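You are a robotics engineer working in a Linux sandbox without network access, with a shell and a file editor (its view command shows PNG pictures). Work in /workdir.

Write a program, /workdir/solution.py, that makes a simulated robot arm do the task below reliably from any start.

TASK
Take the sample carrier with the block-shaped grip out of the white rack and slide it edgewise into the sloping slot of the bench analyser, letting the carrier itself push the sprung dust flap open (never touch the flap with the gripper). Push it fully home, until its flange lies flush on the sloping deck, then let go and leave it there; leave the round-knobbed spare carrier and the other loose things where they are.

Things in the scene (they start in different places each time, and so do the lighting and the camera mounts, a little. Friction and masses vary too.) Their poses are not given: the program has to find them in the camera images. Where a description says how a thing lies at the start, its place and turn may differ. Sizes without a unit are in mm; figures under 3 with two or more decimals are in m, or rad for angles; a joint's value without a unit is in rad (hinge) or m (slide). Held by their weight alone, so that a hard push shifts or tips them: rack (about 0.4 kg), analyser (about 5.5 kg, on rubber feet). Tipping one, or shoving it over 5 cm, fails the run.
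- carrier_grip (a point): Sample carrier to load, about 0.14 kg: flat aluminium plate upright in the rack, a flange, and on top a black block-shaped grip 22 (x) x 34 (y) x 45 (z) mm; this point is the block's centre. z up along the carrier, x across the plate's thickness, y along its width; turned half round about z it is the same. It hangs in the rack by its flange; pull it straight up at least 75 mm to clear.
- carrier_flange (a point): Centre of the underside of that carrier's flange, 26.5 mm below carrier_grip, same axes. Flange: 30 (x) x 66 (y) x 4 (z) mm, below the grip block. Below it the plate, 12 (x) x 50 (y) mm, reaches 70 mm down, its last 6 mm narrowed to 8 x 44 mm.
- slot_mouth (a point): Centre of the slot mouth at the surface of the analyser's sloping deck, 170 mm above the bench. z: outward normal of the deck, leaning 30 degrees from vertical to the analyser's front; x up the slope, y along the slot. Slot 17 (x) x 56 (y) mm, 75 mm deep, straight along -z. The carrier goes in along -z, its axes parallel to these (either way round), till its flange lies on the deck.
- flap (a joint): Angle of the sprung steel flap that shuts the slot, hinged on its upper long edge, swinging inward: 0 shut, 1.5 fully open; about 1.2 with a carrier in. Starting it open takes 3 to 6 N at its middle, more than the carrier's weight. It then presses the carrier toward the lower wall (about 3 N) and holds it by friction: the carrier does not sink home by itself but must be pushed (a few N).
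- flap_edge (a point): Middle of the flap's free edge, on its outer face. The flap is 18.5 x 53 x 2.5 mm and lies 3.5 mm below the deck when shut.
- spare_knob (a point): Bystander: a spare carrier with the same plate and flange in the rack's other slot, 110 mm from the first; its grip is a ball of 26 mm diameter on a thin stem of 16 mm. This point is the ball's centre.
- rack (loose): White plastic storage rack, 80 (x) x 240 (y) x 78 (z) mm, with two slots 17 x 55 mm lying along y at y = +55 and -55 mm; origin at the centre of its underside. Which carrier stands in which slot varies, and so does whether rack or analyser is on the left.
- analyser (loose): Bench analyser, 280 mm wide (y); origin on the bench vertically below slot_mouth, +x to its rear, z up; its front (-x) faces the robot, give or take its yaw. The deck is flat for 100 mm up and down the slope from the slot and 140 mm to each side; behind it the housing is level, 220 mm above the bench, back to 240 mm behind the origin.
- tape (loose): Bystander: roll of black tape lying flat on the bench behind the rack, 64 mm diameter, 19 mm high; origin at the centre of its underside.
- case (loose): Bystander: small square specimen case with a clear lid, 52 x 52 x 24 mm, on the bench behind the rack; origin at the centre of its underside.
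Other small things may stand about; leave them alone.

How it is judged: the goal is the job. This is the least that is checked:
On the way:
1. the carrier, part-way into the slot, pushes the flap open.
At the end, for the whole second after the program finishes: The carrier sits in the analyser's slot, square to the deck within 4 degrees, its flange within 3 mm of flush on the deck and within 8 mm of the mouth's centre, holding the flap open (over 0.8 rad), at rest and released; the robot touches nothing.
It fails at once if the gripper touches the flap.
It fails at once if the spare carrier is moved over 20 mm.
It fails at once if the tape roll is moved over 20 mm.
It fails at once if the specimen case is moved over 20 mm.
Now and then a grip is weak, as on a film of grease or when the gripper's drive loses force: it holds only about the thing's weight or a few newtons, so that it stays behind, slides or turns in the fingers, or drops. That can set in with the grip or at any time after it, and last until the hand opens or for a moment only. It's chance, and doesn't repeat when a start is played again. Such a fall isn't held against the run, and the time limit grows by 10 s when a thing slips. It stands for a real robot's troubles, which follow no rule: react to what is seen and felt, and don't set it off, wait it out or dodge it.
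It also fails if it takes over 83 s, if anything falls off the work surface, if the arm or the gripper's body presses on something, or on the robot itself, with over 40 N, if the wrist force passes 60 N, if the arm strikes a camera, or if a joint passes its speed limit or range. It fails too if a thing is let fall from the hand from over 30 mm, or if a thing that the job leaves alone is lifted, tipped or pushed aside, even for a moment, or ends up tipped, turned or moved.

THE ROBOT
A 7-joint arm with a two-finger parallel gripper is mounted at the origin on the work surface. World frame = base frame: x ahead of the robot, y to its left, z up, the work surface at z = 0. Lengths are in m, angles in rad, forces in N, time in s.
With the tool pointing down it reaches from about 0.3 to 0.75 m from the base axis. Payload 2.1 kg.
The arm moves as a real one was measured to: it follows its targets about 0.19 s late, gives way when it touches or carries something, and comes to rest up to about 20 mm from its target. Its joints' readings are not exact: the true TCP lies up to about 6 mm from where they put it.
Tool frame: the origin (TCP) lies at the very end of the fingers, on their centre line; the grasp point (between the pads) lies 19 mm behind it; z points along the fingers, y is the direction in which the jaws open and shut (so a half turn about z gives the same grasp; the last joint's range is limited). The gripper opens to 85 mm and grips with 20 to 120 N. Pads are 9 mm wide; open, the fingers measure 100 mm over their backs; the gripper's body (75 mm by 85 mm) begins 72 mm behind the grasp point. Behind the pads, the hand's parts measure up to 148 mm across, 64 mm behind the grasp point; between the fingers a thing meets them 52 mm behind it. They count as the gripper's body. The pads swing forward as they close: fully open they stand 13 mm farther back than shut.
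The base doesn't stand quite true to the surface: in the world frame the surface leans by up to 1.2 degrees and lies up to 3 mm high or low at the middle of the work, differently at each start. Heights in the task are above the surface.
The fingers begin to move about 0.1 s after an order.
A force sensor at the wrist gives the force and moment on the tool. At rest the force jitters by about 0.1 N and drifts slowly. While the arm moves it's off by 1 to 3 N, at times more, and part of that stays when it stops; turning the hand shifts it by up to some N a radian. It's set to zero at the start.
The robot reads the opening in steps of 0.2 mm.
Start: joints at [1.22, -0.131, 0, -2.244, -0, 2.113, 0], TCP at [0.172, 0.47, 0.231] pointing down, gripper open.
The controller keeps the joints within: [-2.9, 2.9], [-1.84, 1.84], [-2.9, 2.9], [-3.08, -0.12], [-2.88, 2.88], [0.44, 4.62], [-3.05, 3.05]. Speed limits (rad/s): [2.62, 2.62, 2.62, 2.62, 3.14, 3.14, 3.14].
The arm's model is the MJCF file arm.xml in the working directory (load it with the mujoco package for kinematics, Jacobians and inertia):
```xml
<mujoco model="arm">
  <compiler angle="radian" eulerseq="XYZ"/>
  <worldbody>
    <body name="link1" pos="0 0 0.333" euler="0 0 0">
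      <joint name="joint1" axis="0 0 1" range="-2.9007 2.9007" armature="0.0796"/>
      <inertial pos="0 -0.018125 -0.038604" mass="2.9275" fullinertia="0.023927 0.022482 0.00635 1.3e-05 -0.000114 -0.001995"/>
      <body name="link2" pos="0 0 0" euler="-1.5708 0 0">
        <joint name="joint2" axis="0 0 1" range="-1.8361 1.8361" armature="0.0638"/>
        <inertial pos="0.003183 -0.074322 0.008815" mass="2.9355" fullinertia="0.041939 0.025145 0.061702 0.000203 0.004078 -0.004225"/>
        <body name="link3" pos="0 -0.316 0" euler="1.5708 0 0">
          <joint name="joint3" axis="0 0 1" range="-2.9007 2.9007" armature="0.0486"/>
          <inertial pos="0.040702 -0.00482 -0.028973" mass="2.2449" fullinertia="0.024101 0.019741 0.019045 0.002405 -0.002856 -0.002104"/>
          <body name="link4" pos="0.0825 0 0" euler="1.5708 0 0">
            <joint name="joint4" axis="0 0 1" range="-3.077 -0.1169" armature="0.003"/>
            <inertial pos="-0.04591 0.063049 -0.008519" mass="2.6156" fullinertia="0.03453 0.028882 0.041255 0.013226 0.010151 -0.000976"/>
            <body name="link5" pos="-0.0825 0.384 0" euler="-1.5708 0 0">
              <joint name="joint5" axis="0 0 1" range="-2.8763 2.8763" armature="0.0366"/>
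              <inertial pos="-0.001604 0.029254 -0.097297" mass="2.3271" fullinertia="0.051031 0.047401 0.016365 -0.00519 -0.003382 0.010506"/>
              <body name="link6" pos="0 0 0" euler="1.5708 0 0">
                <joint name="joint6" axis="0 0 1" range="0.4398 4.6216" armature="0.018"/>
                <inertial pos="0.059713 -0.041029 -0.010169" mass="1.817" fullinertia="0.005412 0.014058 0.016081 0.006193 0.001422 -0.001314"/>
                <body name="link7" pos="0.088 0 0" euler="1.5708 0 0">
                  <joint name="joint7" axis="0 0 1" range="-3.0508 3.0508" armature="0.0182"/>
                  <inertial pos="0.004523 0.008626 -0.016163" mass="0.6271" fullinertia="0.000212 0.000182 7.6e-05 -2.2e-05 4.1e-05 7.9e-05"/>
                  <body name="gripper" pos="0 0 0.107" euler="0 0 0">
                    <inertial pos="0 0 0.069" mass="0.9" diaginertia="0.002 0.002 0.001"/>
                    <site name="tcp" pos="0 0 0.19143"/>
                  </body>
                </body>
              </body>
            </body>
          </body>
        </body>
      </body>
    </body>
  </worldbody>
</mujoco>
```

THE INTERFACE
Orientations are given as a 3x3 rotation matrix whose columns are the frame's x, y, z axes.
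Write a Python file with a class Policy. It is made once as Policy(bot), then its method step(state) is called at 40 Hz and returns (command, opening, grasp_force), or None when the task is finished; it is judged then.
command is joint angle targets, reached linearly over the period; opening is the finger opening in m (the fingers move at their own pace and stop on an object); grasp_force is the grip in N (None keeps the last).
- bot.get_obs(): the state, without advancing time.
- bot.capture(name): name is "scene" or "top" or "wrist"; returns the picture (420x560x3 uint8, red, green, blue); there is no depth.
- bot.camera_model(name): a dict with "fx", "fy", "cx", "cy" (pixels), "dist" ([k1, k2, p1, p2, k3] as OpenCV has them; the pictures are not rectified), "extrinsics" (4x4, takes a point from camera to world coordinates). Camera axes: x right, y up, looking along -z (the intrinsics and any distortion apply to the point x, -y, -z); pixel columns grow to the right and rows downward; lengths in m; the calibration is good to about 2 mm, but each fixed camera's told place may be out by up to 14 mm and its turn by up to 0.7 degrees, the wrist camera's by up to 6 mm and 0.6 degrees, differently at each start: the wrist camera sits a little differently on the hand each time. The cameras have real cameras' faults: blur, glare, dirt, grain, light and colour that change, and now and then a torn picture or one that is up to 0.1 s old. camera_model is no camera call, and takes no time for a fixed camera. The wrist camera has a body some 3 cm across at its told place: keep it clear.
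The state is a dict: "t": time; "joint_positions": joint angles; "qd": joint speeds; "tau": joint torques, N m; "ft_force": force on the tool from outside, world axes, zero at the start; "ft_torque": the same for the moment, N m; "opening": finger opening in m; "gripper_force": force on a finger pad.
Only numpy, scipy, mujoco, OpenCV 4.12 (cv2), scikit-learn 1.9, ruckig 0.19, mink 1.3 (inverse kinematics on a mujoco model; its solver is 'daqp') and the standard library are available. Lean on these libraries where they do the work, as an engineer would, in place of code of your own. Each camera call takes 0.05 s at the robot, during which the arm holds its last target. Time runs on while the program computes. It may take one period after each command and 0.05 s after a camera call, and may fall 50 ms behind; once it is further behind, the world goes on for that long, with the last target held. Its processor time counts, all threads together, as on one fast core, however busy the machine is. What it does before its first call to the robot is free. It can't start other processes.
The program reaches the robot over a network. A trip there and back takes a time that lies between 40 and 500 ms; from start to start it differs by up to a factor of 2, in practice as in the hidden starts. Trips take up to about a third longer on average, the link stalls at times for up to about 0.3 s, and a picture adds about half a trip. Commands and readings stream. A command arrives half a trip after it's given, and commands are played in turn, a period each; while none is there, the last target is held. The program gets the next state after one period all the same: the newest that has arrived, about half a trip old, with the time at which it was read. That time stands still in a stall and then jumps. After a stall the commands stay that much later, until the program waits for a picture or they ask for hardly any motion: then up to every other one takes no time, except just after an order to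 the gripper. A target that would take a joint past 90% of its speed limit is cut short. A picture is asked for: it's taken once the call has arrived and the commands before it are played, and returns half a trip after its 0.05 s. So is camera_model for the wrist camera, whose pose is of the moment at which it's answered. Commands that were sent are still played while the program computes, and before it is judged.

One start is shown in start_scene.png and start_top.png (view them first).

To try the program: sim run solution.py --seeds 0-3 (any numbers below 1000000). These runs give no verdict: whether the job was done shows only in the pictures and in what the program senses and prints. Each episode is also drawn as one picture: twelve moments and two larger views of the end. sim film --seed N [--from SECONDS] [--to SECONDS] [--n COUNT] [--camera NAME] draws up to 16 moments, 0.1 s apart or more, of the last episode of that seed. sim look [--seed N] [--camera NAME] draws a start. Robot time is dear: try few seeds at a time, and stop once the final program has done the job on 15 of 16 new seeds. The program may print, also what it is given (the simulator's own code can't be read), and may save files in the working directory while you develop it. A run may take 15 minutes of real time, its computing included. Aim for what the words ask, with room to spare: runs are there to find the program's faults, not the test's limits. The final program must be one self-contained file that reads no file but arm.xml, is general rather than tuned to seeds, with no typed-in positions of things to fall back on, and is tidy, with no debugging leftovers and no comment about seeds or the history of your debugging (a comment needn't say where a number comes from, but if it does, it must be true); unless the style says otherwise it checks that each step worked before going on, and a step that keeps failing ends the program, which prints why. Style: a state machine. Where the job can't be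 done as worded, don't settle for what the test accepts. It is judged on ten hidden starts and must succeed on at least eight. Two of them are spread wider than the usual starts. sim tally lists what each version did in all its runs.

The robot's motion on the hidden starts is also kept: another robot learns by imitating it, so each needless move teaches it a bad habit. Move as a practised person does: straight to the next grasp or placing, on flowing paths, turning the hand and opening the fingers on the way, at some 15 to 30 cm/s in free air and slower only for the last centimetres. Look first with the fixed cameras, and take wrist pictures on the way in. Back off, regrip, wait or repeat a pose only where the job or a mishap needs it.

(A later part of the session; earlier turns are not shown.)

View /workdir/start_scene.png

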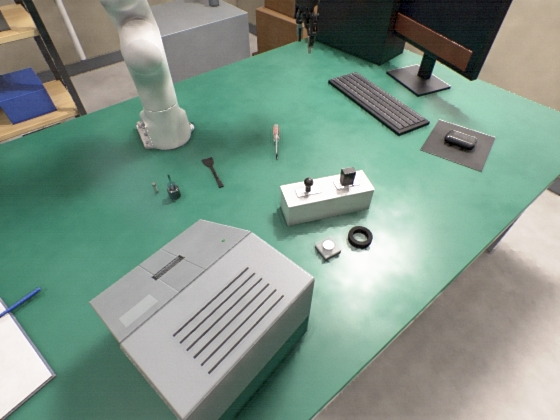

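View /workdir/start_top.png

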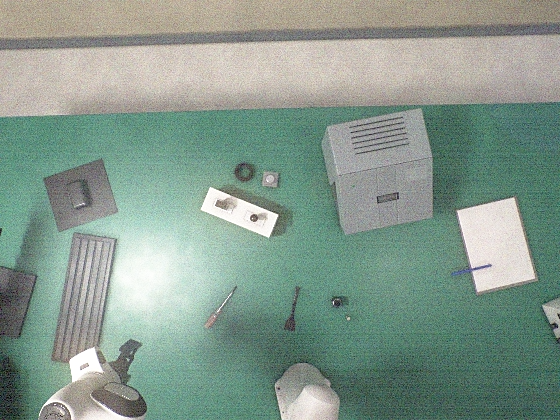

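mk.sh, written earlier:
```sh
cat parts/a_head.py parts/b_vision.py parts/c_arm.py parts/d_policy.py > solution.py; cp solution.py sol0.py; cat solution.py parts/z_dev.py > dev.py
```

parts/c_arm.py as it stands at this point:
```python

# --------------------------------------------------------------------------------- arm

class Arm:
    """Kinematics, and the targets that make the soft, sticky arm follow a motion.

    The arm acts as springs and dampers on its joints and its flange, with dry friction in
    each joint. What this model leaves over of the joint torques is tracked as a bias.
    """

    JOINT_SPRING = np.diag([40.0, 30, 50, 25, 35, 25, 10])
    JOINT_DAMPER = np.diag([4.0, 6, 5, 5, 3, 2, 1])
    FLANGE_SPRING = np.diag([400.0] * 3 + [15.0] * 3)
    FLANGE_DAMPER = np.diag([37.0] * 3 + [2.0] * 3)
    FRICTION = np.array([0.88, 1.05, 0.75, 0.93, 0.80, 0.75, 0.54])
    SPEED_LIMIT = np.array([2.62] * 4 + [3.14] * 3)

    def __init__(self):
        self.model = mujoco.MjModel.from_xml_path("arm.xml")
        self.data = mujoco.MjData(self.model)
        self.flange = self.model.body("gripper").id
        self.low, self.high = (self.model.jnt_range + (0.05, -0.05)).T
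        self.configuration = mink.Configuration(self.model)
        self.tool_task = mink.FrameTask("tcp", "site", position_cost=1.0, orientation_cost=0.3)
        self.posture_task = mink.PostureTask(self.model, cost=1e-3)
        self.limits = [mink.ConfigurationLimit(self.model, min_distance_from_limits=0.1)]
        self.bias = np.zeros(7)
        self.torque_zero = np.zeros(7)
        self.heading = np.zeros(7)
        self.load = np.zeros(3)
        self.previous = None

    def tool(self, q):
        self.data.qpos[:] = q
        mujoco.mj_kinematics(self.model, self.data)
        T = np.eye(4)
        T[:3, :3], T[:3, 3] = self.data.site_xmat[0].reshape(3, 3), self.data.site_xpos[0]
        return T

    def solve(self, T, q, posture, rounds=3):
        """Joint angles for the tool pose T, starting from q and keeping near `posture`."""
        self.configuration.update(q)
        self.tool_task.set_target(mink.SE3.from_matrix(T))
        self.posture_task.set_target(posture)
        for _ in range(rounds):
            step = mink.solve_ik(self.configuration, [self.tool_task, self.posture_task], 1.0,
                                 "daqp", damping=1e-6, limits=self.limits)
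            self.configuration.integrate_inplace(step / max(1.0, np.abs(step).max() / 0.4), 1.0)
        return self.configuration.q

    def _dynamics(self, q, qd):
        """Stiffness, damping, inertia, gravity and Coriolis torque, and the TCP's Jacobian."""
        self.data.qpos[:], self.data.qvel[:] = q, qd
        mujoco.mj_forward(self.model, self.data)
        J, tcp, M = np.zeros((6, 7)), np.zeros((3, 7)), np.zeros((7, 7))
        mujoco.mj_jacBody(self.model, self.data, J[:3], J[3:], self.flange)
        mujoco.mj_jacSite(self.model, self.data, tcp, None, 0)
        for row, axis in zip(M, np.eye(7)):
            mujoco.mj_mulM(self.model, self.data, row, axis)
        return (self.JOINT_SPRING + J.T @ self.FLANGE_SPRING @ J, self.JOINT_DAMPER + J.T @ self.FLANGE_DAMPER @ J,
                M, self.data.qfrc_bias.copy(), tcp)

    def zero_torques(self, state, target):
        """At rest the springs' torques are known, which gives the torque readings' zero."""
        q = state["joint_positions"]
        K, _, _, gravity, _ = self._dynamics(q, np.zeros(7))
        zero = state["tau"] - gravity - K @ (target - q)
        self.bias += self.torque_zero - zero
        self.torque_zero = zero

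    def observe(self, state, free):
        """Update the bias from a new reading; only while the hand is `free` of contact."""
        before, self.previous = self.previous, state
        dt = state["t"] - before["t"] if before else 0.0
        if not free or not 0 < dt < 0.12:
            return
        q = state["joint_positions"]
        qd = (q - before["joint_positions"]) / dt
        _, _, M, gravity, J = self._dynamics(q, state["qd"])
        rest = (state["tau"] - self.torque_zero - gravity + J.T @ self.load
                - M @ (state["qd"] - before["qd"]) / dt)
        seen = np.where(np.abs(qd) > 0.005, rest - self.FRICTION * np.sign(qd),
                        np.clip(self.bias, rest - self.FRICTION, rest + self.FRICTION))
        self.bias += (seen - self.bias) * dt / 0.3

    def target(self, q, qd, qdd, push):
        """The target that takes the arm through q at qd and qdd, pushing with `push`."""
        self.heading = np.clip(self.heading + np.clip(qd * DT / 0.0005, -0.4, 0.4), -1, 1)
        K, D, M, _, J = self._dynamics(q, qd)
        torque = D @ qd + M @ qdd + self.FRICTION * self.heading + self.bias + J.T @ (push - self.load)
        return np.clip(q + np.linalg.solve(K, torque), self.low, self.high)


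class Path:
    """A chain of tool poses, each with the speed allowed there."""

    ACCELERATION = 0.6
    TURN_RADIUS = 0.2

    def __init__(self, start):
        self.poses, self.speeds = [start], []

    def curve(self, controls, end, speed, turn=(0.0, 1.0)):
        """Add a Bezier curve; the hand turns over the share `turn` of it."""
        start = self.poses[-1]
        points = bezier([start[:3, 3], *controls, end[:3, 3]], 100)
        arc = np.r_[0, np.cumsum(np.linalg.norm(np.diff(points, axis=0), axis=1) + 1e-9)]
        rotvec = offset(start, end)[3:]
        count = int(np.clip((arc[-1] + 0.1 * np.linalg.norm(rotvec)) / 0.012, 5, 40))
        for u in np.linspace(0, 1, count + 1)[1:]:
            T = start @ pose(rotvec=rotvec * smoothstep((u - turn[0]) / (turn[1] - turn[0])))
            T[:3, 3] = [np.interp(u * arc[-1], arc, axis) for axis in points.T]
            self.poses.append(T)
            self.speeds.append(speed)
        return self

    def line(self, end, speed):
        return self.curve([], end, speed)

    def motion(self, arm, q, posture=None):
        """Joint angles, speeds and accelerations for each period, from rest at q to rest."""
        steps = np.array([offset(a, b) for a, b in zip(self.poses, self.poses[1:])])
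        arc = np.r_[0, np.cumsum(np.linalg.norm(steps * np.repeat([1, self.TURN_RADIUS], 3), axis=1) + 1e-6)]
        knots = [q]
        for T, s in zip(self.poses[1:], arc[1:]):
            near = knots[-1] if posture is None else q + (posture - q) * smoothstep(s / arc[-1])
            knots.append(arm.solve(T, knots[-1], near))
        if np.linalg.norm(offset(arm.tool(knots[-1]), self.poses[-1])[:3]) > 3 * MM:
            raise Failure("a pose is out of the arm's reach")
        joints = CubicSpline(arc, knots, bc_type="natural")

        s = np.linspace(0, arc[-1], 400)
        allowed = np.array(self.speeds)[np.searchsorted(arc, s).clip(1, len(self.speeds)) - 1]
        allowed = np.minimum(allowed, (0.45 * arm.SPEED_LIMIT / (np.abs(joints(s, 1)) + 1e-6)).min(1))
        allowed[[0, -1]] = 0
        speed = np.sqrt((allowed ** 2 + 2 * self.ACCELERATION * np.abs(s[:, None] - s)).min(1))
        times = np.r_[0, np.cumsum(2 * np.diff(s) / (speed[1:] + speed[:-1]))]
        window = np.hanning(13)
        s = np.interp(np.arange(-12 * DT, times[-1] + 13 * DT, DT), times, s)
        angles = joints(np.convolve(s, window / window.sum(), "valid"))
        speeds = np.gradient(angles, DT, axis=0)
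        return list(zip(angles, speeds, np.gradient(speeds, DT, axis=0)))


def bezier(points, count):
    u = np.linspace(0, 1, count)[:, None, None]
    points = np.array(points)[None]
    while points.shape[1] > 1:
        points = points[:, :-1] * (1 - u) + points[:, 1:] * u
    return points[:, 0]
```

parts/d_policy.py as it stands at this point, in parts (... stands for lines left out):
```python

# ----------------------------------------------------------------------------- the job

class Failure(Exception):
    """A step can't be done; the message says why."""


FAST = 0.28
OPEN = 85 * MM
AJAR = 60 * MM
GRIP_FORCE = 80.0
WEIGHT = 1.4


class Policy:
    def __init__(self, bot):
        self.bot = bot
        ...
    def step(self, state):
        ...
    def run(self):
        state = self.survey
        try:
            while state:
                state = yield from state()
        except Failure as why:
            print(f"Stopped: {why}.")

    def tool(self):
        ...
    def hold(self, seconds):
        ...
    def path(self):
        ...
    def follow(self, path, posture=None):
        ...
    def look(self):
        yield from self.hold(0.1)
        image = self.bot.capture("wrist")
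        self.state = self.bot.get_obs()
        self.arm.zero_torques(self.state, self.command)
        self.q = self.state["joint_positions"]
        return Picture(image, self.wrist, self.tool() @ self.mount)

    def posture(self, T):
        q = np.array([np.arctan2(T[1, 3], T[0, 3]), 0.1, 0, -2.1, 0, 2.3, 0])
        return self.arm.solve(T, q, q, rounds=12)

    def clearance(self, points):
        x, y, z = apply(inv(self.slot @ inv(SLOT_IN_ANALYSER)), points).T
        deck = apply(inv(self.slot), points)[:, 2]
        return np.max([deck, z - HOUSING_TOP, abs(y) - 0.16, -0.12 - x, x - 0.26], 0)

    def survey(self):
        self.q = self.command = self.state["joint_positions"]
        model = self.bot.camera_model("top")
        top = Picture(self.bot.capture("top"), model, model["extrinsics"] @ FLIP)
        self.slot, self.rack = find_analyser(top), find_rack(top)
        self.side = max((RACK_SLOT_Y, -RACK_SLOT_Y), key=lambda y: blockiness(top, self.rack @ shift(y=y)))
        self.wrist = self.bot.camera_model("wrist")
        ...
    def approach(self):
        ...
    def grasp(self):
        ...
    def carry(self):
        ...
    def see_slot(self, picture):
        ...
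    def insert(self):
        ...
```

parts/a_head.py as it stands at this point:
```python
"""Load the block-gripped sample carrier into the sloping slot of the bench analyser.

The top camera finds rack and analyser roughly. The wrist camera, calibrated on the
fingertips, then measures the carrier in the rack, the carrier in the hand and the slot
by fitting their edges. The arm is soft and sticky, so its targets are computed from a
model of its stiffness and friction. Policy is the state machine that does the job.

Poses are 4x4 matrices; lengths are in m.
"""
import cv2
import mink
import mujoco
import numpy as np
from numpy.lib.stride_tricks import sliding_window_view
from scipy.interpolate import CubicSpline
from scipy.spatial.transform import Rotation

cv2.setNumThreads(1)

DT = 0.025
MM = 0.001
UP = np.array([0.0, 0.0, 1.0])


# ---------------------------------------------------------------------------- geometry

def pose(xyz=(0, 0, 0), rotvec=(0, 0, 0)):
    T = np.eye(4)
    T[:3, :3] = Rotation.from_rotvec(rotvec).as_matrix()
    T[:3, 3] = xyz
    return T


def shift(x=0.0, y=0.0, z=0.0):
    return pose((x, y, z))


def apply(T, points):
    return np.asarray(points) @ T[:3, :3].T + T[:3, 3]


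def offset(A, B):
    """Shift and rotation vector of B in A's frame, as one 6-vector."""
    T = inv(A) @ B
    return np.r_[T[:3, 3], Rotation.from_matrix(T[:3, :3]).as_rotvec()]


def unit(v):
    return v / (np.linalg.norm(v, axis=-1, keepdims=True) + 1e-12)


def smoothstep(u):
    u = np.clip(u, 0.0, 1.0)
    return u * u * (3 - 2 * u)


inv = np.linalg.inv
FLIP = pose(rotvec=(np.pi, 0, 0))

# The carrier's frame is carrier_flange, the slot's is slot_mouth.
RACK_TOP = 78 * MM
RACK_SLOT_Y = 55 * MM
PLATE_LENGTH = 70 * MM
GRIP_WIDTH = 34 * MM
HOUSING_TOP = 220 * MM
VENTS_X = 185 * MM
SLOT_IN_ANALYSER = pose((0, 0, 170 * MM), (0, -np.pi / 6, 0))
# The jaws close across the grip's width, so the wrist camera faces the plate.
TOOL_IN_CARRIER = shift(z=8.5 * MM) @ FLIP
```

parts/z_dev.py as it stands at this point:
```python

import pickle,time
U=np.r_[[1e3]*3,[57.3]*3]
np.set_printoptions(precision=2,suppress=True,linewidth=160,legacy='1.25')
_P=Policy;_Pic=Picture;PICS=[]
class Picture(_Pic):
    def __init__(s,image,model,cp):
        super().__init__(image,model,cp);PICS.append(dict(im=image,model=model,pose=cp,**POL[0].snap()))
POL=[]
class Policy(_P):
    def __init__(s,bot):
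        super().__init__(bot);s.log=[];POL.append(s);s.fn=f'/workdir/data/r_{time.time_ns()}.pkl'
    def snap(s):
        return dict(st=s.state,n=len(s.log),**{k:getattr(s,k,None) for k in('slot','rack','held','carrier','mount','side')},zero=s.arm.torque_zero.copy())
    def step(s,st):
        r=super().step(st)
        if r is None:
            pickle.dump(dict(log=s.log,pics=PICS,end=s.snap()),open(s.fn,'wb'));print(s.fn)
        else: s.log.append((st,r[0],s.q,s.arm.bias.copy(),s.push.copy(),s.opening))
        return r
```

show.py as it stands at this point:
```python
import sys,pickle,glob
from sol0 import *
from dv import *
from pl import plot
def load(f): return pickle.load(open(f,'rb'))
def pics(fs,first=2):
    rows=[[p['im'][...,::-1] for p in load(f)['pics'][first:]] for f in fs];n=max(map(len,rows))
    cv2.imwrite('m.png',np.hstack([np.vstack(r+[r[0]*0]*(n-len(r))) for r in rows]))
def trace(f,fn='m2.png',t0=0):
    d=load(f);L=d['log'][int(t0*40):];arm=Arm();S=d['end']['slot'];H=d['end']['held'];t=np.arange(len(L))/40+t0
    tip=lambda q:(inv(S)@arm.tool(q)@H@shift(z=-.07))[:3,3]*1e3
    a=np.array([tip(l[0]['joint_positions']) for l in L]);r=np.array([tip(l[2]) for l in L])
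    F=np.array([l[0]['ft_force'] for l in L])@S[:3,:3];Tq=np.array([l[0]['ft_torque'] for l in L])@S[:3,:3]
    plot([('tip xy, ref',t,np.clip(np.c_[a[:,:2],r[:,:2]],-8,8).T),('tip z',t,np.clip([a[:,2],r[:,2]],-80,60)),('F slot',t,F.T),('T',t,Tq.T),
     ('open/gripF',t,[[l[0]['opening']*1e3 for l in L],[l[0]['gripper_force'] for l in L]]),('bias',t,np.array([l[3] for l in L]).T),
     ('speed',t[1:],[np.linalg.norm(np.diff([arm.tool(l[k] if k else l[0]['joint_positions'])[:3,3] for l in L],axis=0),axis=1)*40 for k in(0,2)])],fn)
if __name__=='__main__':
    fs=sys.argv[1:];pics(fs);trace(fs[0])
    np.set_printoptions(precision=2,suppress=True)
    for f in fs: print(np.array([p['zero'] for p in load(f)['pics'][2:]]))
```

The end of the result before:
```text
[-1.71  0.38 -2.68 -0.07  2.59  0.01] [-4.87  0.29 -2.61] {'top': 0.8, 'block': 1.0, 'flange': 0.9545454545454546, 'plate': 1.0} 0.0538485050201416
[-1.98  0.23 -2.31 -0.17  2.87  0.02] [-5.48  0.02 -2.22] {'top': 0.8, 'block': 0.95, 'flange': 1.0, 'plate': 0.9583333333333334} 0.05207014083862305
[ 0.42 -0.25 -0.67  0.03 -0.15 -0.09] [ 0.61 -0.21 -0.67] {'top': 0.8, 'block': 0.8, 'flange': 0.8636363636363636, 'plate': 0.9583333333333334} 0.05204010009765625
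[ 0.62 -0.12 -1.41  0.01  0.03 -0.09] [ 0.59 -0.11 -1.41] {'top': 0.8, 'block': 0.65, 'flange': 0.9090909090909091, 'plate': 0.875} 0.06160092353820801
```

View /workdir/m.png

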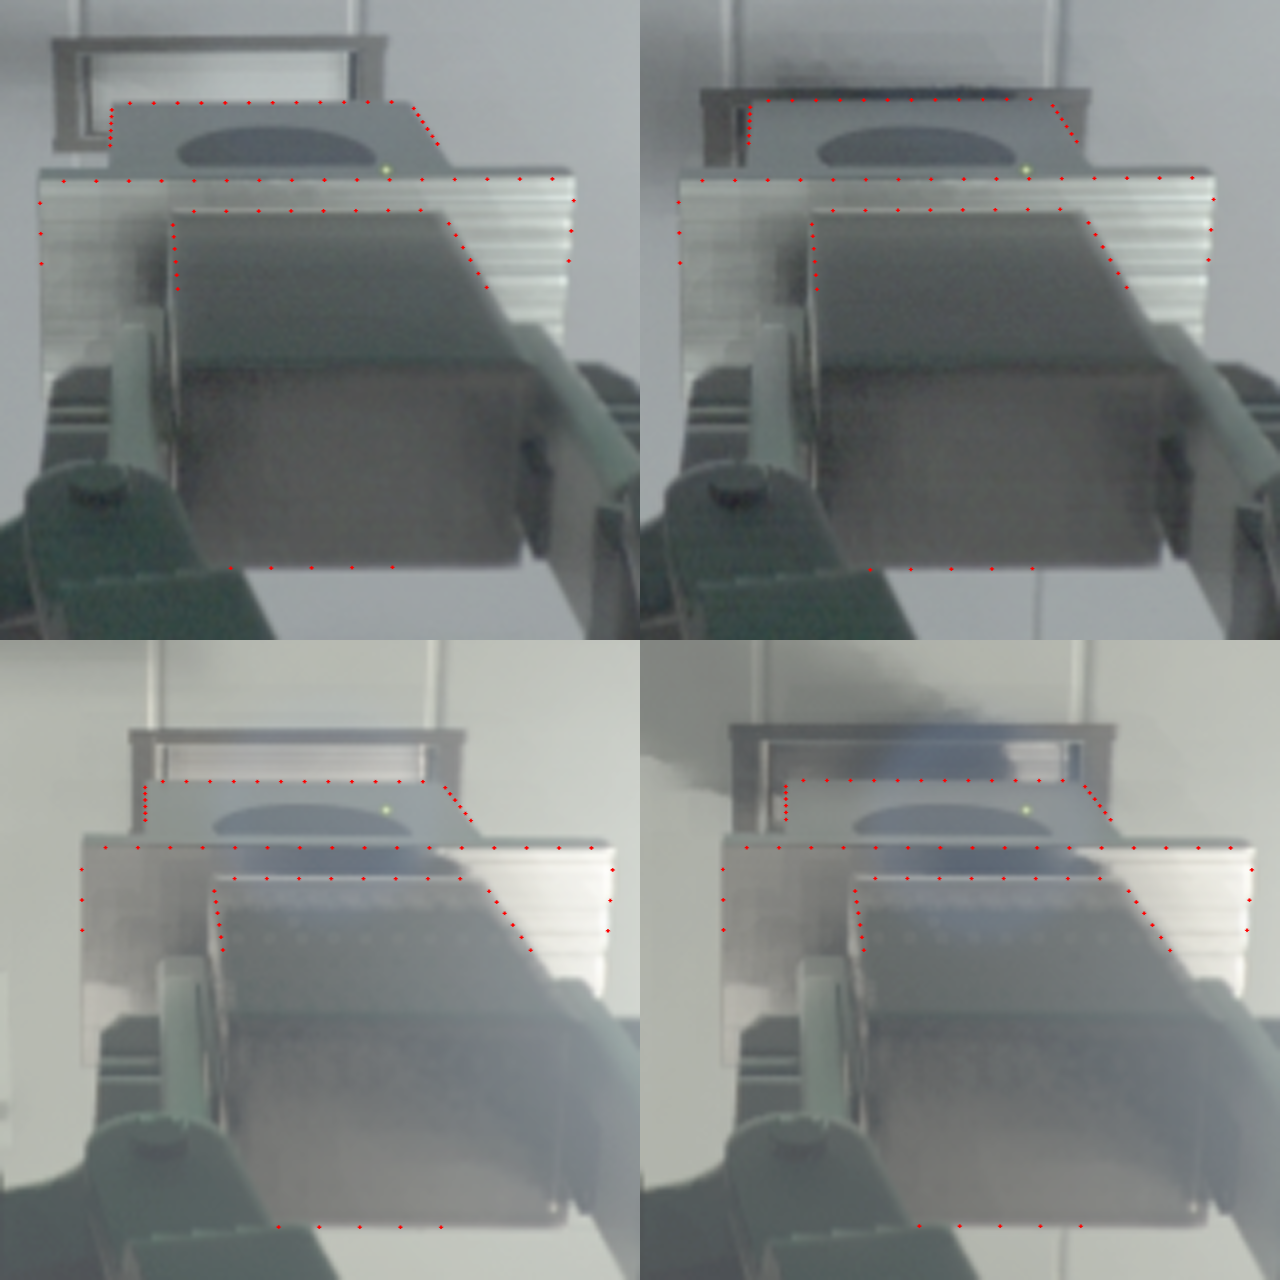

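```bash
cd /workdir; python - <<'E'
s=open('parts/c_arm.py').read()
s=s.replace('''        return list(zip(angles, speeds, np.gradient(speeds, DT, axis=0)))''','''        return np.stack([angles, speeds, np.gradient(speeds, DT, axis=0)], 1)''')
s=s.replace('''        if np.linalg.norm(offset(arm.tool(knots[-1]), self.poses[-1])[:3]) > 3 * MM:
''','''        if not arm.reaches(self.poses[-1], knots[-1]):
''')
s=s.replace('''    def _dynamics(''','''    def posture(self, T):
        """Comfortable joint angles for the tool pose T."""
        bearing = np.arctan2(T[1, 3], T[0, 3])
        twist = np.angle(np.exp(1j * (bearing - np.arctan2(T[0, 1], -T[1, 1]))))
        q = np.array([bearing, 0.1, 0, -2.1, 0, 2.3, np.clip(twist, -2.8, 2.8)])
        return self.solve(T, q, q, rounds=12)

    def reaches(self, T, q):
        return np.linalg.norm(offset(self.tool(q), T) * np.repeat([1, 0.1], 3)) < 2 * MM

    def _dynamics(''')
open('parts/c_arm.py','w').write(s)
s=open('parts/a_head.py').read()
s=s.replace('''

# ---------------------------------------------------------------------------- geometry
''','''

class Failure(Exception):
    """A step can't be done; the message says why."""


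# ---------------------------------------------------------------------------- geometry
''').replace('''inv = np''','''def box(x, y, low, high):
    """Corners of a box that is centred in x and y, from its half widths and heights in mm."""
    return MM * np.array([(a, b, c) for a in (-x, x) for b in (-y, y) for c in (low, high)])


inv = np''').replace("import cv2\n","from collections import Counter, deque\n\nimport cv2\n")
s+='''CARRIER_BOXES = (box(6, 25, -70, 0), box(15, 33, 0, 4), box(11, 17, 4, 49))

'''
s=s.replace("@ FLIP\n\nCARRIER","@ FLIP\nCARRIER")
open('parts/a_head.py','w').write(s)
E
cat > parts/d_policy.py <<'E'

# ----------------------------------------------------------------------------- the job

FAST = 0.28
OPEN = 85 * MM
AJAR = 58 * MM
GRIP_FORCE = 80.0
WEIGHT = 1.4
STANDOFF = 45 * MM
HAND_POINTS = MM * np.array([(0, -35, 0), (0, 35, 0), (0, -70, -83), (0, 70, -83), (38, 0, -91), (-38, 0, -91)])


class Policy:
    """A state machine: each state is a generator that yields motion and returns the next state.

    survey > approach > grasp > carry > aim > insert > release > verify

    A weak grip or a bad slip leads to put_back and a new grasp. A jam leads back to aim.
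    A state entered more often than TRIES allows ends the program.
    """

    TRIES = {"survey": 4, "approach": 7, "grasp": 7, "aim": 9, "insert": 6, "put_back": 6, "verify": 4}

    def __init__(self, bot):
        self.bot = bot
        self.arm = Arm()
        self.state = self.q = self.command = None
        self.recent = deque(maxlen=6)
        self.opening = OPEN
        self.push = np.zeros(3)
        self.free = True
        self.wrist = self.mount = None
        self.rack = self.side = self.slot = self.carrier = self.held = None
        self.in_analyser = False
        self.jams = 0
        self.trouble = None
        self.machine = self.run()

    def step(self, state):
        self.sense(state)
        motion = next(self.machine, None)
        if motion is None:
            return None
        self.q = motion[0]
        self.command = self.arm.target(*motion, self.push)
        return self.command, self.opening, GRIP_FORCE

    def run(self):
        self.q = self.command = self.state["joint_positions"]
        visits = Counter()
        state = self.survey
        try:
            while state:
                name = state.__name__
                visits[name] += 1
                if visits[name] > self.TRIES.get(name, np.inf):
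                    raise Failure(f"{name} keeps failing; the last trouble: {self.trouble}")
                state = yield from state()
            print("Done: the carrier is home in the analyser.")
        except Failure as why:
            print(f"Stopped: {why}.")

    def retry(self, state, trouble):
        self.trouble = trouble
        print(f"{self.state['t']:.1f} s: {trouble}; next: {state.__name__}.")
        return state

    # Senses

    def sense(self, state):
        self.state = state
        self.arm.observe(state, self.free)
        if not self.recent or state["t"] > self.recent[-1]["t"]:
            self.recent.append(state)

    def tool(self):
        return self.arm.tool(self.state["joint_positions"])

    def force(self):
        return np.median([state["ft_force"] for state in list(self.recent)[-3:]], axis=0)

    def still(self):
        return np.linalg.norm(self.tool()[:3, 3] - self.arm.tool(self.recent[0]["joint_positions"])[:3, 3]) < 0.4 * MM

    def empty_handed(self):
        return self.state["opening"] < GRIP_WIDTH - 8 * MM

    def grip_weak(self):
        return max(state["gripper_force"] for state in list(self.recent)[-2:]) < 0.7 * GRIP_FORCE

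    def depth(self, mouth, q=None):
        """How far the held carrier's tip is inside a slot, by the readings or at q."""
        tool = self.tool() if q is None else self.arm.tool(q)
        return -apply(inv(mouth) @ tool @ self.held, (0, 0, -PLATE_LENGTH))[2]

    def look(self):
        """Take a wrist picture at rest, and plan on from where the arm really is."""
        yield from self.hold(0.1)
        image = self.bot.capture("wrist")
        self.sense(self.bot.get_obs())
        self.arm.zero_torques(self.state, self.command)
        self.q = self.state["joint_positions"]
        return Picture(image, self.wrist, self.tool() @ self.mount)

    def look_from_above(self):
        model = self.bot.camera_model("top")
        return Picture(self.bot.capture("top"), model, model["extrinsics"] @ FLIP)

    def out_of_sight(self, picture):
        """Outlines of what the hand's knuckles and the held carrier hide in a wrist picture."""
        outlines = [np.float32([(130, 310), (540, 310), (560, 420), (30, 420)])]
        if self.held is not None:
            outlines += [picture.outline(apply(self.tool() @ self.held, corners)) for corners in CARRIER_BOXES]
        return outlines

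    def measure_rack(self, picture):
        rack, match = picture.locate(RACK, picture.nearer_and_farther(self.rack, (0, -8, 8, -16, 16)), (60, 60),
                                     (20, 20, 15, 1, 1, 4), self.out_of_sight(picture), prior=self.rack)
        dbg('rack', offset(self.rack, rack), match)
        if match["rack"] > 0.55:
            self.rack = rack
        return match["rack"] > 0.55

    def measure_slot(self, picture):
        slot, match = picture.locate(DECK, picture.nearer_and_farther(self.slot, (0, -7, 7, -14, 14)), (45, 45),
                                     (20, 20, 15, 1, 1, 3), self.out_of_sight(picture), prior=self.slot)
        dbg('slot', offset(self.slot, slot), match)
        found = match["outline"] > 0.5 and match["outline"] + match["bezel"] > (0.6 if self.held is None else 0.85)
        if found:
            self.slot = slot
        return found

    def measure_held(self, picture):
        """Update the carrier's pose in the hand; returns how far its tip has moved, or None."""
        expected = self.tool() @ self.held
        carrier, match = find_in_hand(picture, expected)
        dbg('held', offset(expected, carrier), match)
        if np.mean(list(match.values())) < 0.5:
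            return None
        self.held = inv(self.tool()) @ carrier
        tip = (0, 0, -PLATE_LENGTH)
        return np.linalg.norm((apply(inv(expected) @ carrier, tip) - tip) * (1, 1, 0.5))

    # Motion

    def hold(self, seconds, until=lambda: False):
        for _ in range(round(seconds / DT)):
            if until():
                return True
            yield self.q, np.zeros(7), np.zeros(7)
        return until()

    def path(self):
        return Path(self.arm.tool(self.q))

    def follow(self, path, pace=lambda: 1.0, posture=None):
        """Follow a path at the share of its speed that `pace` asks for; False if it asks for 0."""
        motion = path.motion(self.arm, self.q, posture)
        progress, rate, stopping = 0.0, 1.0, False
        while progress < len(motion) - 1:
            wanted = pace()
            stopping = stopping or wanted == 0
            change = np.clip((0.0 if stopping else wanted) - rate, -0.1, 0.1)
            rate += change
            if rate < 0.01:
                break
            i = int(progress)
            q, qd, qdd = motion[i] + (motion[i + 1] - motion[i]) * (progress - i)
            yield q, qd * rate, qdd * rate ** 2 + qd * change / DT
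            progress += rate
        return not stopping

    def withdraw(self, direction, distance, speed):
        path = self.path()
        yield from self.follow(path.line(pose(direction * distance) @ path.poses[0], speed))

    def clearance(self, tools):
        """Least distance from hand and carrier to analyser, rack and spare, for each tool pose."""
        points = [*HAND_POINTS, self.mount[:3, 3] + (0, 0, 15 * MM)]
        if self.held is not None:
            points += [*apply(self.held, np.vstack(CARRIER_BOXES[:2]))]
        points = np.array([apply(T, points) for T in tools])
        x, y, z = np.moveaxis(apply(SLOT_IN_ANALYSER @ inv(self.slot), points), 2, 0)
        analyser = np.max([apply(inv(self.slot), points)[..., 2], z - HOUSING_TOP, abs(y) - 0.14, -0.1 - x, x - 0.24], 0)
        x, y, z = np.moveaxis(apply(inv(self.rack), points), 2, 0)
        rack = np.max([abs(x) - 0.04, abs(y) - 0.12, z], 0)
        spare = np.max([abs(x) - 0.015, abs(y + self.side) - 0.015, z - 0.046], 0)
        return np.min([analyser, rack, spare], 0).min(1)

    def sweep(self, path, goal, arrival, margin, rising=False):
        """Extend a path to `goal` by the lowest arc that keeps clear, coming in along -arrival."""
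        start = path.poses[-1]
        a, b = start[:3, 3], goal[:3, 3]
        span = np.linalg.norm(b - a)
        leave = UP * (max(b[2] - a[2], 0) / 2 + min(span / 4, 0.04)) if rising else (b - a) / 4
        for rise in np.arange(0, 0.3, 0.02):
            controls = [a + leave + UP * rise, b + arrival * (min(span / 4, 0.05) + rise)]
            tools = Path(start).curve(controls, goal, FAST).poses
            room = self.clearance(tools)
            near_ends = [room[i] + 0.25 * np.linalg.norm(np.array(tools)[:, :3, 3] - end, axis=1) - 3 * MM
                         for i, end in ((0, a), (-1, b))]
            if (room >= np.minimum(margin, np.min(near_ends, 0))).all():
                dbg('rise', rise)
                return path.curve(controls, goal, FAST)
        raise Failure("there is no clear way for the hand")

    def over(self, mouth, depth, across=0.0):
        """The tool pose that puts the held carrier's tip at a depth in a slot."""
        return mouth @ shift(x=across, z=PLATE_LENGTH - depth) @ inv(self.held)

    def let_go(self):
        self.q = self.state["joint_positions"]
        self.opening, self.held = AJAR, None
        self.push, self.arm.load = np.zeros(3), np.zeros(3)
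        yield from self.hold(0.3)

    # States

    def survey(self):
        """Find rack and analyser from above, and the wrist camera's true place from the fingers."""
        yield from self.hold(DT)
        top = self.look_from_above()
        self.slot, self.rack = find_analyser(top), find_rack(top)
        if self.slot is None or self.rack is None:
            return self.retry(self.survey, "the top camera doesn't show both rack and analyser")
        self.side = max((RACK_SLOT_Y, -RACK_SLOT_Y), key=lambda y: blockiness(top, self.rack @ shift(y=y)))

        self.wrist = self.bot.camera_model("wrist")
        self.sense(self.bot.get_obs())
        told = inv(self.tool()) @ self.wrist["extrinsics"] @ FLIP
        picture = Picture(self.bot.capture("wrist"), self.wrist, told)
        hand, match = picture.locate(FINGERS, picture.nearer_and_farther(np.eye(4), (0, -2, 2, -4, 4, -6, 6)),
                                     (22, 22), (4, 4, 4, 0.3, 0.3, 0.3), keep=3, prior=np.eye(4))
        dbg('fingers', offset(np.eye(4), hand), match)
        if match["finger"] < 0.55:
            return self.retry(self.survey, "the wrist camera doesn't show the fingers")
        self.mount = inv(hand) @ told
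        return self.approach

    def approach(self):
        """Go over the carrier in the rack and measure it."""
        self.opening, self.free = AJAR, True
        goal = self.rack @ shift(y=self.side, z=0.10) @ TOOL_IN_CARRIER
        yield from self.follow(self.sweep(self.path(), goal, UP, 50 * MM), posture=self.arm.posture(goal))
        picture = yield from self.look()
        rough = self.rack
        if not self.measure_rack(picture):
            return self.retry(self.approach, "the wrist camera doesn't show the rack")
        if self.carrier is None:
            # The top camera's error is much the same at the analyser as at the rack.
            self.slot = pose(self.rack[:3, 3] - rough[:3, 3]) @ self.slot

        sides = (self.side, -self.side) if self.carrier is None else (self.side,)
        fits = {y: picture.locate(STANDING_CARRIER, [self.rack @ shift(y=y)], (4, 4), (2, 2, 0.5, 0.2, 0.2, 3))
                for y in sides}
        side = max(fits, key=lambda y: fits[y][1]["block"])
        carrier, match = fits[side]
        dbg('standing', offset(self.rack @ shift(y=side), carrier), [f[1] for f in fits.values()])
        if match["block"] < 0.6:
            return self.retry(self.approach, "the carrier doesn't show in the rack")
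        if side != self.side:
            self.side = side
            return self.retry(self.approach, "the block grip is in the other slot")
        self.carrier, self.in_analyser = carrier, False
        return self.grasp

    def grasp(self):
        """Come down around the grip block, close on it and feel that the grip is firm."""
        goal = self.carrier @ TOOL_IN_CARRIER
        path = self.path()
        height = -offset(goal, path.poses[0])[2]
        if height > 55 * MM:
            path.curve([apply(goal, (0, 0, -(height + 45 * MM) / 2))], goal @ shift(z=-45 * MM), 0.2)
        if height > 20 * MM:
            path.line(goal @ shift(z=-15 * MM), 0.15)
            yield from self.follow(path.line(goal, 0.06))
        self.opening, self.free = 0.0, False
        yield from self.hold(2.0, until=lambda: self.empty_handed() or self.state["gripper_force"] > 5)
        yield from self.hold(0.3, until=lambda: not self.grip_weak())
        dbg('grasp', offset(goal, self.tool()), self.state['opening'], self.state['gripper_force'])
        if abs(self.state["opening"] - GRIP_WIDTH) > 5 * MM:
            yield from self.let_go()
            yield from self.withdraw(self.carrier[:3, 2], 0.07, 0.15)
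            return self.retry(self.verify if self.in_analyser else self.approach, "the fingers missed the grip")
        if self.grip_weak():
            self.opening = AJAR
            yield from self.hold(2.0, until=lambda: self.state["opening"] > GRIP_WIDTH + 8 * MM)
            return self.retry(self.grasp, "the grip is weak")
        # The pads centre and square the block; the rest is as it stood.
        x, _, z, _, turn, _ = offset(inv(TOOL_IN_CARRIER), inv(self.tool()) @ self.carrier)
        self.held = inv(TOOL_IN_CARRIER) @ pose((x, 0, z), (0, turn, 0))
        self.jams = 0
        return self.insert if self.in_analyser else self.carry

    def carry(self):
        """Draw the carrier straight up out of the rack and swing it over the slot."""
        self.arm.load = -WEIGHT * UP
        path = self.path()
        start = path.poses[0]
        path.line(pose(self.rack[:3, 2] * 85 * MM) @ start, 0.16)
        goal = self.over(self.slot, -STANDOFF, 3 * MM)
        self.sweep(path, goal, self.slot[:3, 2], 35 * MM, rising=True)

        def over_rack(T):
            return np.linalg.norm(T[:2, 3] - start[:2, 3]) < 30 * MM

        def pace():
            self.free = self.depth(self.rack) < 0 or not over_rack(self.tool())
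            return 0.0 if self.empty_handed() or self.grip_weak() and over_rack(self.arm.tool(self.q)) else 1.0

        if (yield from self.follow(path, pace, self.arm.posture(goal))):
            return self.aim
        if not self.empty_handed():
            return self.retry(self.put_back, "the grip has gone weak")
        return (yield from self.lost())

    def lost(self):
        """The fingers have closed on nothing."""
        self.opening, self.held = AJAR, None
        self.push, self.arm.load = np.zeros(3), np.zeros(3)
        yield from self.hold(DT)
        return self.retry(self.approach, "the carrier slipped out of the fingers")

    def aim(self):
        """Measure the slot and the carrier in the hand in one picture."""
        self.free = True
        picture = yield from self.look()
        if self.empty_handed():
            return (yield from self.lost())
        slip = self.measure_held(picture)
        if not self.measure_slot(picture) or slip is None:
            goal = self.over(self.slot, -STANDOFF - 10 * MM, 8 * MM)
            yield from self.follow(self.path().line(goal, 0.1))
            return self.retry(self.aim, "slot and carrier don't both show clearly")
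        if slip < 2 * MM:
            return self.insert

        _, _, slide, _, turn, _ = offset(inv(TOOL_IN_CARRIER), self.held)
        goal = self.over(self.slot, -20 * MM)
        if abs(turn) > np.radians(15) or slide < -22 * MM or not self.arm.reaches(goal, self.arm.posture(goal)):
            return self.retry(self.put_back, "the carrier has slipped too far in the fingers")
        yield from self.follow(self.path().line(goal, 0.1))
        return self.retry(self.aim, "the carrier has slipped in the fingers")

    def insert(self):
        """Push the flap open with the plate, slide home, and feel the flange land."""
        slot, normal = self.slot, self.slot[:3, 2]
        across = (0.0, -1.2 * MM, 1.2 * MM)[self.jams % 3]
        path, start = self.path(), self.depth(slot, self.q)
        if start < -15 * MM:
            path.curve([self.over(slot, (start - 10 * MM) / 2, across)[:3, 3]], self.over(slot, -10 * MM, across), 0.09)
        if start < 0:
            path.line(self.over(slot, -2 * MM, across), 0.04).line(self.over(slot, 8 * MM, across), 0.02)
        # The flap presses the plate onto the lower wall. The path runs on past the seat, in
        # case the grip gives, but keeps the fingertips above the deck.
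        if start < 58 * MM:
            path.line(self.over(slot, 64 * MM, -2 * MM), 0.06)
        fingertips = offset(slot, self.over(slot, PLATE_LENGTH))[2]
        path.line(self.over(slot, PLATE_LENGTH + max(fingertips - 2 * MM, 3 * MM), -2 * MM), 0.018)
        zero = self.force()

        def resistance():
            return (self.force() - zero) @ normal

        def seated():
            return self.depth(slot) > 64 * MM and resistance() > 6 and self.still()

        def pace():
            depth, planned = self.depth(slot), self.depth(slot, self.q)
            self.free = depth < -4 * MM
            self.push = -normal * np.interp(planned / MM, (2, 6, 14, 24), (0, 6, 6, 3))
            if self.empty_handed() or seated() or resistance() > 17:
                return 0.0
            return 0.35 if planned > 8 * MM > depth else 1.0

        yield from self.follow(path, pace)
        for _ in range(60):
            if seated() or self.empty_handed() or self.depth(slot) < 55 * MM and resistance() > 12:
                break
            self.push = self.push - normal * 4 * DT
            yield from self.hold(DT)
        dbg('seated', offset(slot, self.tool() @ self.held), resistance())
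        if self.empty_handed():
            return (yield from self.lost())
        if seated():
            return self.release

        self.jams += 1
        self.q, self.push = self.state["joint_positions"], np.zeros(3)
        yield from self.withdraw(normal, self.depth(slot) + 25 * MM, 0.08)
        return self.retry(self.put_back if self.jams == 3 else self.aim, "the carrier jammed in the slot")

    def release(self):
        """Open the fingers and draw the hand straight back."""
        self.carrier = self.slot
        yield from self.let_go()
        yield from self.withdraw(-self.tool()[:3, 2], 0.08, 0.18)
        return self.verify

    def verify(self):
        """See that the carrier stands flush in the slot; if it stands proud, push it again."""
        self.free = True
        picture = yield from self.look()
        if not self.measure_slot(picture):
            return self.retry(self.verify, "the wrist camera doesn't show the deck")
        guesses = [self.slot @ shift(x=-2.5 * MM, z=height * MM) for height in range(0, 61, 5)]
        carrier, match = picture.locate(STANDING_CARRIER, guesses, (4, 2), (1, 2, 4, 0.3, 0.3, 2), keep=3)
        dbg('final', offset(self.slot, carrier), match)
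        if match["block"] + match["flange"] < 0.9:
            return self.retry(self.verify, "the carrier doesn't show in the slot")
        if offset(self.slot, carrier)[2] < 5 * MM:
            return None
        self.carrier, self.in_analyser = carrier, True
        return self.retry(self.grasp, "the carrier stands proud of the deck")

    def put_back(self):
        """Stand the carrier in the rack again, to grip it afresh."""
        mouth = self.rack @ shift(y=self.side)
        if self.depth(mouth, self.q) < 5 * MM:
            self.free = True
            goal = self.over(mouth, -20 * MM)
            yield from self.follow(self.sweep(self.path(), goal, UP, 30 * MM),
                                   lambda: 0.0 if self.empty_handed() else 1.0, self.arm.posture(goal))
            picture = yield from self.look()
            if self.empty_handed():
                return (yield from self.lost())
            slip = self.measure_held(picture)
            self.measure_rack(picture)
            mouth = self.rack @ shift(y=self.side)
            if slip is not None and slip > 8 * MM:
                return self.retry(self.put_back, "the carrier is still slipping")
        path = self.path()
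        if self.depth(mouth, self.q) < 0:
            path.line(self.over(mouth, -5 * MM), 0.05).line(self.over(mouth, 12 * MM), 0.025)
        if self.depth(mouth, self.q) < 55 * MM:
            path.line(self.over(mouth, 60 * MM), 0.06)
        zero = self.force()
        self.free = False
        yield from self.follow(path.line(self.over(mouth, PLATE_LENGTH + 1 * MM), 0.03),
                               lambda: 0.0 if (self.force() - zero)[2] > 6 or self.empty_handed() else 1.0)
        yield from self.hold(1.0, until=lambda: self.depth(mouth) > 65 * MM)
        if self.depth(mouth) < 45 * MM and not self.empty_handed():
            self.q = self.state["joint_positions"]
            yield from self.withdraw(UP, max(self.depth(mouth), 0) + 20 * MM, 0.08)
            return self.retry(self.put_back, "the carrier caught on the rack")
        yield from self.let_go()
        yield from self.withdraw(-self.tool()[:3, 2], 0.06, 0.18)
        return self.approach
E
cat >> parts/z_dev.py <<'E'
def dbg(n,*a):
    f=lambda x: x*U if isinstance(x,np.ndarray) and x.shape==(6,) else {k:round(float(v),2) for k,v in sorted(x.items())} if isinstance(x,dict) else [f(y) for y in x] if isinstance(x,list) else round(float(x),3)
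    print(f"{POL[0].state['t']:.1f}",n,*[f(x) for x in a])
E
sed -i "s/return dict(st=s.state,n/if s.held is not None: s.lastheld=s.held\n        return dict(lastheld=getattr(s,'lastheld',None),st=s.state,n/" parts/z_dev.py; sed -i "s/d\['end'\]\['held'\]/d['end'].get('lastheld',d['end']['held'])/" show.py
sh mk.sh; sim run dev.py --seeds 3-6
```

```text
seed 3: ran (18.7 s, 0.54 s of it while the program computed)
  peaks (forces smoothed over 0.04 s; joint_speed as a share of its limit): {'wrist_N': 29.63, 'joint_speed': 0.36}
  printed:
    1.1 fingers [-0.28 -1.01 -1.46 -0.16 -0.06 -0.15] {'finger': 1.0}
    1.1 rise 0.0
    4.8 rack [ 2.34  8.79 -2.14  0.16 -1.33 -0.75] {'rack': 1.0}
    4.8 standing [-0.34 -0.37 -0.11  0.04 -0.07 -0.53] [{'block': 1.0, 'flange': 0.83}, {'block': 0.31, 'flange': 0.97}]
    6.9 grasp [ 0.98 -0.78 -1.36  0.13  0.15 -0.01] 0.032 79.289
    6.9 rise 0.04
    10.9 held [-0.38  0.43 -1.31 -0.14  0.29  0.03] {'block': 1.0, 'flange': 0.95, 'plate': 0.88, 'top': 0.8}
    10.9 slot [ 0.9   2.97 -4.51  0.14 -0.89  0.21] {'bezel': 1.0, 'outline': 0.82}
    14.9 seated [-0.22 -0.9  -0.18  0.19 -0.47 -0.14] 24.336
    17.1 slot [-0.23  1.14 -0.02 -0.23 -0.22 -0.07] {'bezel': 0.1, 'outline': 0.82}
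    17.1 final [-2.56 -3.47  3.17  0.06 -0.12 -0.01] {'block': 1.0, 'flange': 1.0}
    Done: the carrier is home in the analyser.
    /workdir/data/r_1799220292929375225.pkl
seed 4: ran (22.82 s, 0.62 s of it while the program computed)
  peaks (forces smoothed over 0.04 s; joint_speed as a share of its limit): {'wrist_N': 8.05, 'joint_speed': 0.3}
  printed:
    0.9 fingers [-1.44 -1.04  6.04 -0.08 -0.08 -0.13] {'finger': 0.98}
    0.9 rise 0.0
    6.3 rack [18.49 -7.5   7.4  -0.84 -0.38 -0.6 ] {'rack': 0.92}
    6.3 standing [ 0.48  0.73  0.05  0.09  0.03 -0.35] [{'block': 1.0, 'flange': 0.9}, {'block': 0.06, 'flange': 0.9}]
    8.2 grasp [ 0.99  0.88 -1.43 -0.07  0.19  0.03] 0.032 79.281
    8.2 rise 0.04
    12.7 held [ 2.3  -0.26  7.41  0.05 -8.16  0.06] {'block': 0.75, 'flange': 0.73, 'plate': 0.83, 'top': 0.8}
    12.7 slot [ 0.64 11.31 -1.01 -0.03 -0.5   0.73] {'bezel': 0.65, 'outline': 0.93}
    13.7 s: the carrier has slipped in the fingers; next: aim.
    14.3 held [-3.2  -0.23 -9.11 -0.07  9.01  0.  ] {'block': 0.7, 'flange': 0.73, 'plate': 1.0, 'top': 0.6}
    14.3 slot [-1.07 -0.45 -0.44  0.12 -0.35  0.01] {'bezel': 1.0, 'outline': 0.76}
    15.3 s: the carrier has slipped in the fingers; next: aim.
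    15.9 held [-0.03  0.06 -0.1  -0.04  0.05  0.04] {'block': 0.6, 'flange': 0.82, 'plate': 0.83, 'top': 0.6}
    15.9 slot [ 0.59 -0.13  1.38 -0.13  0.35 -0.01] {'bezel': 1.0, 'outline': 1.0}
    19.3 seated [-3.44 -1.31 -2.58 -0.18  0.15  0.02] 7.119
    21.3 slot [-0.91  1.08 -0.68 -0.35  0.06  0.1 ] {'bezel': 0.2, 'outline': 0.97}
    21.3 final [-2.52 -2.07  0.46  0.18 -0.    0.05] {'block': 1.0, 'flange': 0.97}
    Done: the carrier is home in the analyser.
    /workdir/data/r_1799220292941455754.pkl
seed 5: ran (18.58 s, 0.48 s of it while the program computed)
  peaks (forces smoothed over 0.04 s; joint_speed as a share of its limit): {'wrist_N': 27.22, 'joint_speed': 0.4}
  printed:
    0.9 fingers [-4.06 -2.28  3.46 -0.05  0.02  0.07] {'finger': 0.98}
    0.9 rise 0.0
    5.2 rack [ 7.69 -2.42  4.32  0.41 -0.49  1.91] {'rack': 0.95}
    5.2 standing [-0.34 -0.88  0.2   0.01  0.08  0.02] [{'block': 1.0, 'flange': 0.8}, {'block': 0.31, 'flange': 0.93}]
    7.1 grasp [ 1.3  -0.83 -2.28  0.17  0.21 -0.13] 0.032 79.353
    7.1 rise 0.08
    11.1 held [-0.27  0.37 -1.69 -0.09  1.03 -0.08] {'block': 0.5, 'flange': 1.0, 'plate': 0.88, 'top': 0.6}
    11.1 slot [ 0.11 -5.15 -8.29  0.59  0.48 -0.54] {'bezel': 1.0, 'outline': 0.95}
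    15.2 seated [ 1.68 -1.67 -0.86  0.36 -0.89 -0.27] 27.346
    17.1 slot [-0.05  0.33 -0.14  0.08 -0.04  0.05] {'bezel': 0.25, 'outline': 0.96}
    17.1 final [-2.62 -3.1   2.17  0.04 -0.15 -0.17] {'block': 1.0, 'flange': 1.0}
    Done: the carrier is home in the analyser.
    /workdir/data/r_1799220292924863285.pkl
seed 6: ran (29.37 s, 1.0 s of it while the program computed)
  peaks (forces smoothed over 0.04 s; joint_speed as a share of its limit): {'wrist_N': 25.3, 'joint_speed': 0.3}
  printed:
    0.9 fingers [ 0.44 -2.87 -2.16  0.03 -0.02 -0.03] {'finger': 0.9}
    0.9 rise 0.0
    6.0 rack [ 5.41  2.98  4.98 -0.41  0.02 -0.53] {'rack': 0.92}
    6.0 standing [ 1.2   0.77  0.23  0.03 -0.09  0.23] [{'block': 1.0, 'flange': 0.87}, {'block': 0.25, 'flange': 0.87}]
    7.9 grasp [ 0.71  0.69 -1.5  -0.08  0.11  0.01] 0.032 79.302
    7.9 rise 0.04
    11.7 held [ 1.39 -0.21  9.58  0.13 -9.27  0.11] {'block': 0.75, 'flange': 0.73, 'plate': 0.83, 'top': 0.8}
    11.7 slot [ 8.84  2.22 -0.26  0.18 -0.05  0.61] {'bezel': 0.7, 'outline': 1.0}
    12.7 s: the carrier has slipped in the fingers; next: aim.
    13.5 held [ 1.34  0.12 -4.29  0.08  0.7  -0.05] {'block': 0.75, 'flange': 0.77, 'plate': 0.75, 'top': 0.8}
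    13.5 slot [ 3.26  6.83 15.26 -0.09  0.14  0.12] {'bezel': 1.0, 'outline': 0.6}
    14.3 s: the carrier has slipped in the fingers; next: aim.
    14.9 held [-1.01 -0.06 -2.76  0.03  2.9   0.  ] {'block': 0.9, 'flange': 0.73, 'plate': 0.83, 'top': 0.6}
    14.9 slot [ 3.01  4.94 13.05  0.04  0.02 -0.06] {'bezel': 1.0, 'outline': 0.57}
    15.7 s: the carrier has slipped in the fingers; next: aim.
    16.3 held [ 0.22  0.11 -0.84  0.    0.11  0.01] {'block': 0.9, 'flange': 0.82, 'plate': 0.71, 'top': 0.6}
    16.3 slot [ 2.01  5.73 13.92  0.18 -0.14 -0.  ] {'bezel': 0.6, 'outline': 0.67}
    19.0 seated [ 3.15  2.89 28.   -0.03 -1.16  0.15] 21.331
    20.1 s: the carrier jammed in the slot; next: aim.
    21.0 held [-0.65 -0.14  6.66  0.11 -3.63  0.06] {'block': 0.8, 'flange': 0.73, 'plate': 0.83, 'top': 1.0}
    21.0 slot [ 0.02  0.8   2.24 -0.04  0.02 -0.04] {'bezel': 0.58, 'outline': 0.68}
    21.7 s: the carrier has slipped in the fingers; next: aim.
    22.3 held [-3.44 -0.42 -8.63 -0.22 10.16  0.03] {'block': 0.9, 'flange': 0.86, 'plate': 1.0, 'top': 0.6}
    22.3 slot [ 0.56 -3.69 -9.   -0.05  0.03  0.01] {'bezel': 1.0, 'outline': 0.67}
    23.2 s: the carrier has slipped in the fingers; next: aim.
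    23.8 held [ 3.21  0.55  1.31 -0.06 -5.21  0.04] {'block': 0.85, 'flange': 0.86, 'plate': 0.71, 'top': 0.6}
    23.8 slot [-2.53  4.99 11.08 -0.06  0.1  -0.01] {'bezel': 0.42, 'outline': 0.66}
    24.6 s: the carrier has slipped in the fingers; next: aim.
    25.2 held [-1.32 -0.34 10.09  0.12 -5.09  0.05] {'block': 0.8, 'flange': 0.59, 'plate': 0.88, 'top': 0.8}
    25.2 slot [ 3.49  4.97 11.78  0.11 -0.03  0.05] {'bezel': 0.5, 'outline': 0.62}
    25.9 s: the carrier has slipped in the fingers; next: aim.
    26.6 held [ -2.88  -0.06 -11.52  -0.21  10.31   0.03] {'block': 0.9, 'flange': 0.86, 'plate': 0.96, 'top': 0.6}
    26.6 slot [  1.64  -4.84 -10.3   -0.02  -0.05  -0.07] {'bezel': 0.0, 'outline': 0.62}
    27.7 s: slot and carrier don't both show clearly; next: aim.
    Stopped: aim keeps failing; the last trouble: slot and carrier don't both show clearly.
    /workdir/data/r_1799220292924012085.pkl
seed 3 drawn, picture: /workdir/pics/film_21_3.png
seed 4 drawn, picture: /workdir/pics/film_21_4.png
seed 5 drawn, picture: /workdir/pics/film_21_5.png
seed 6 drawn, picture: /workdir/pics/film_21_6.png
4 run
```

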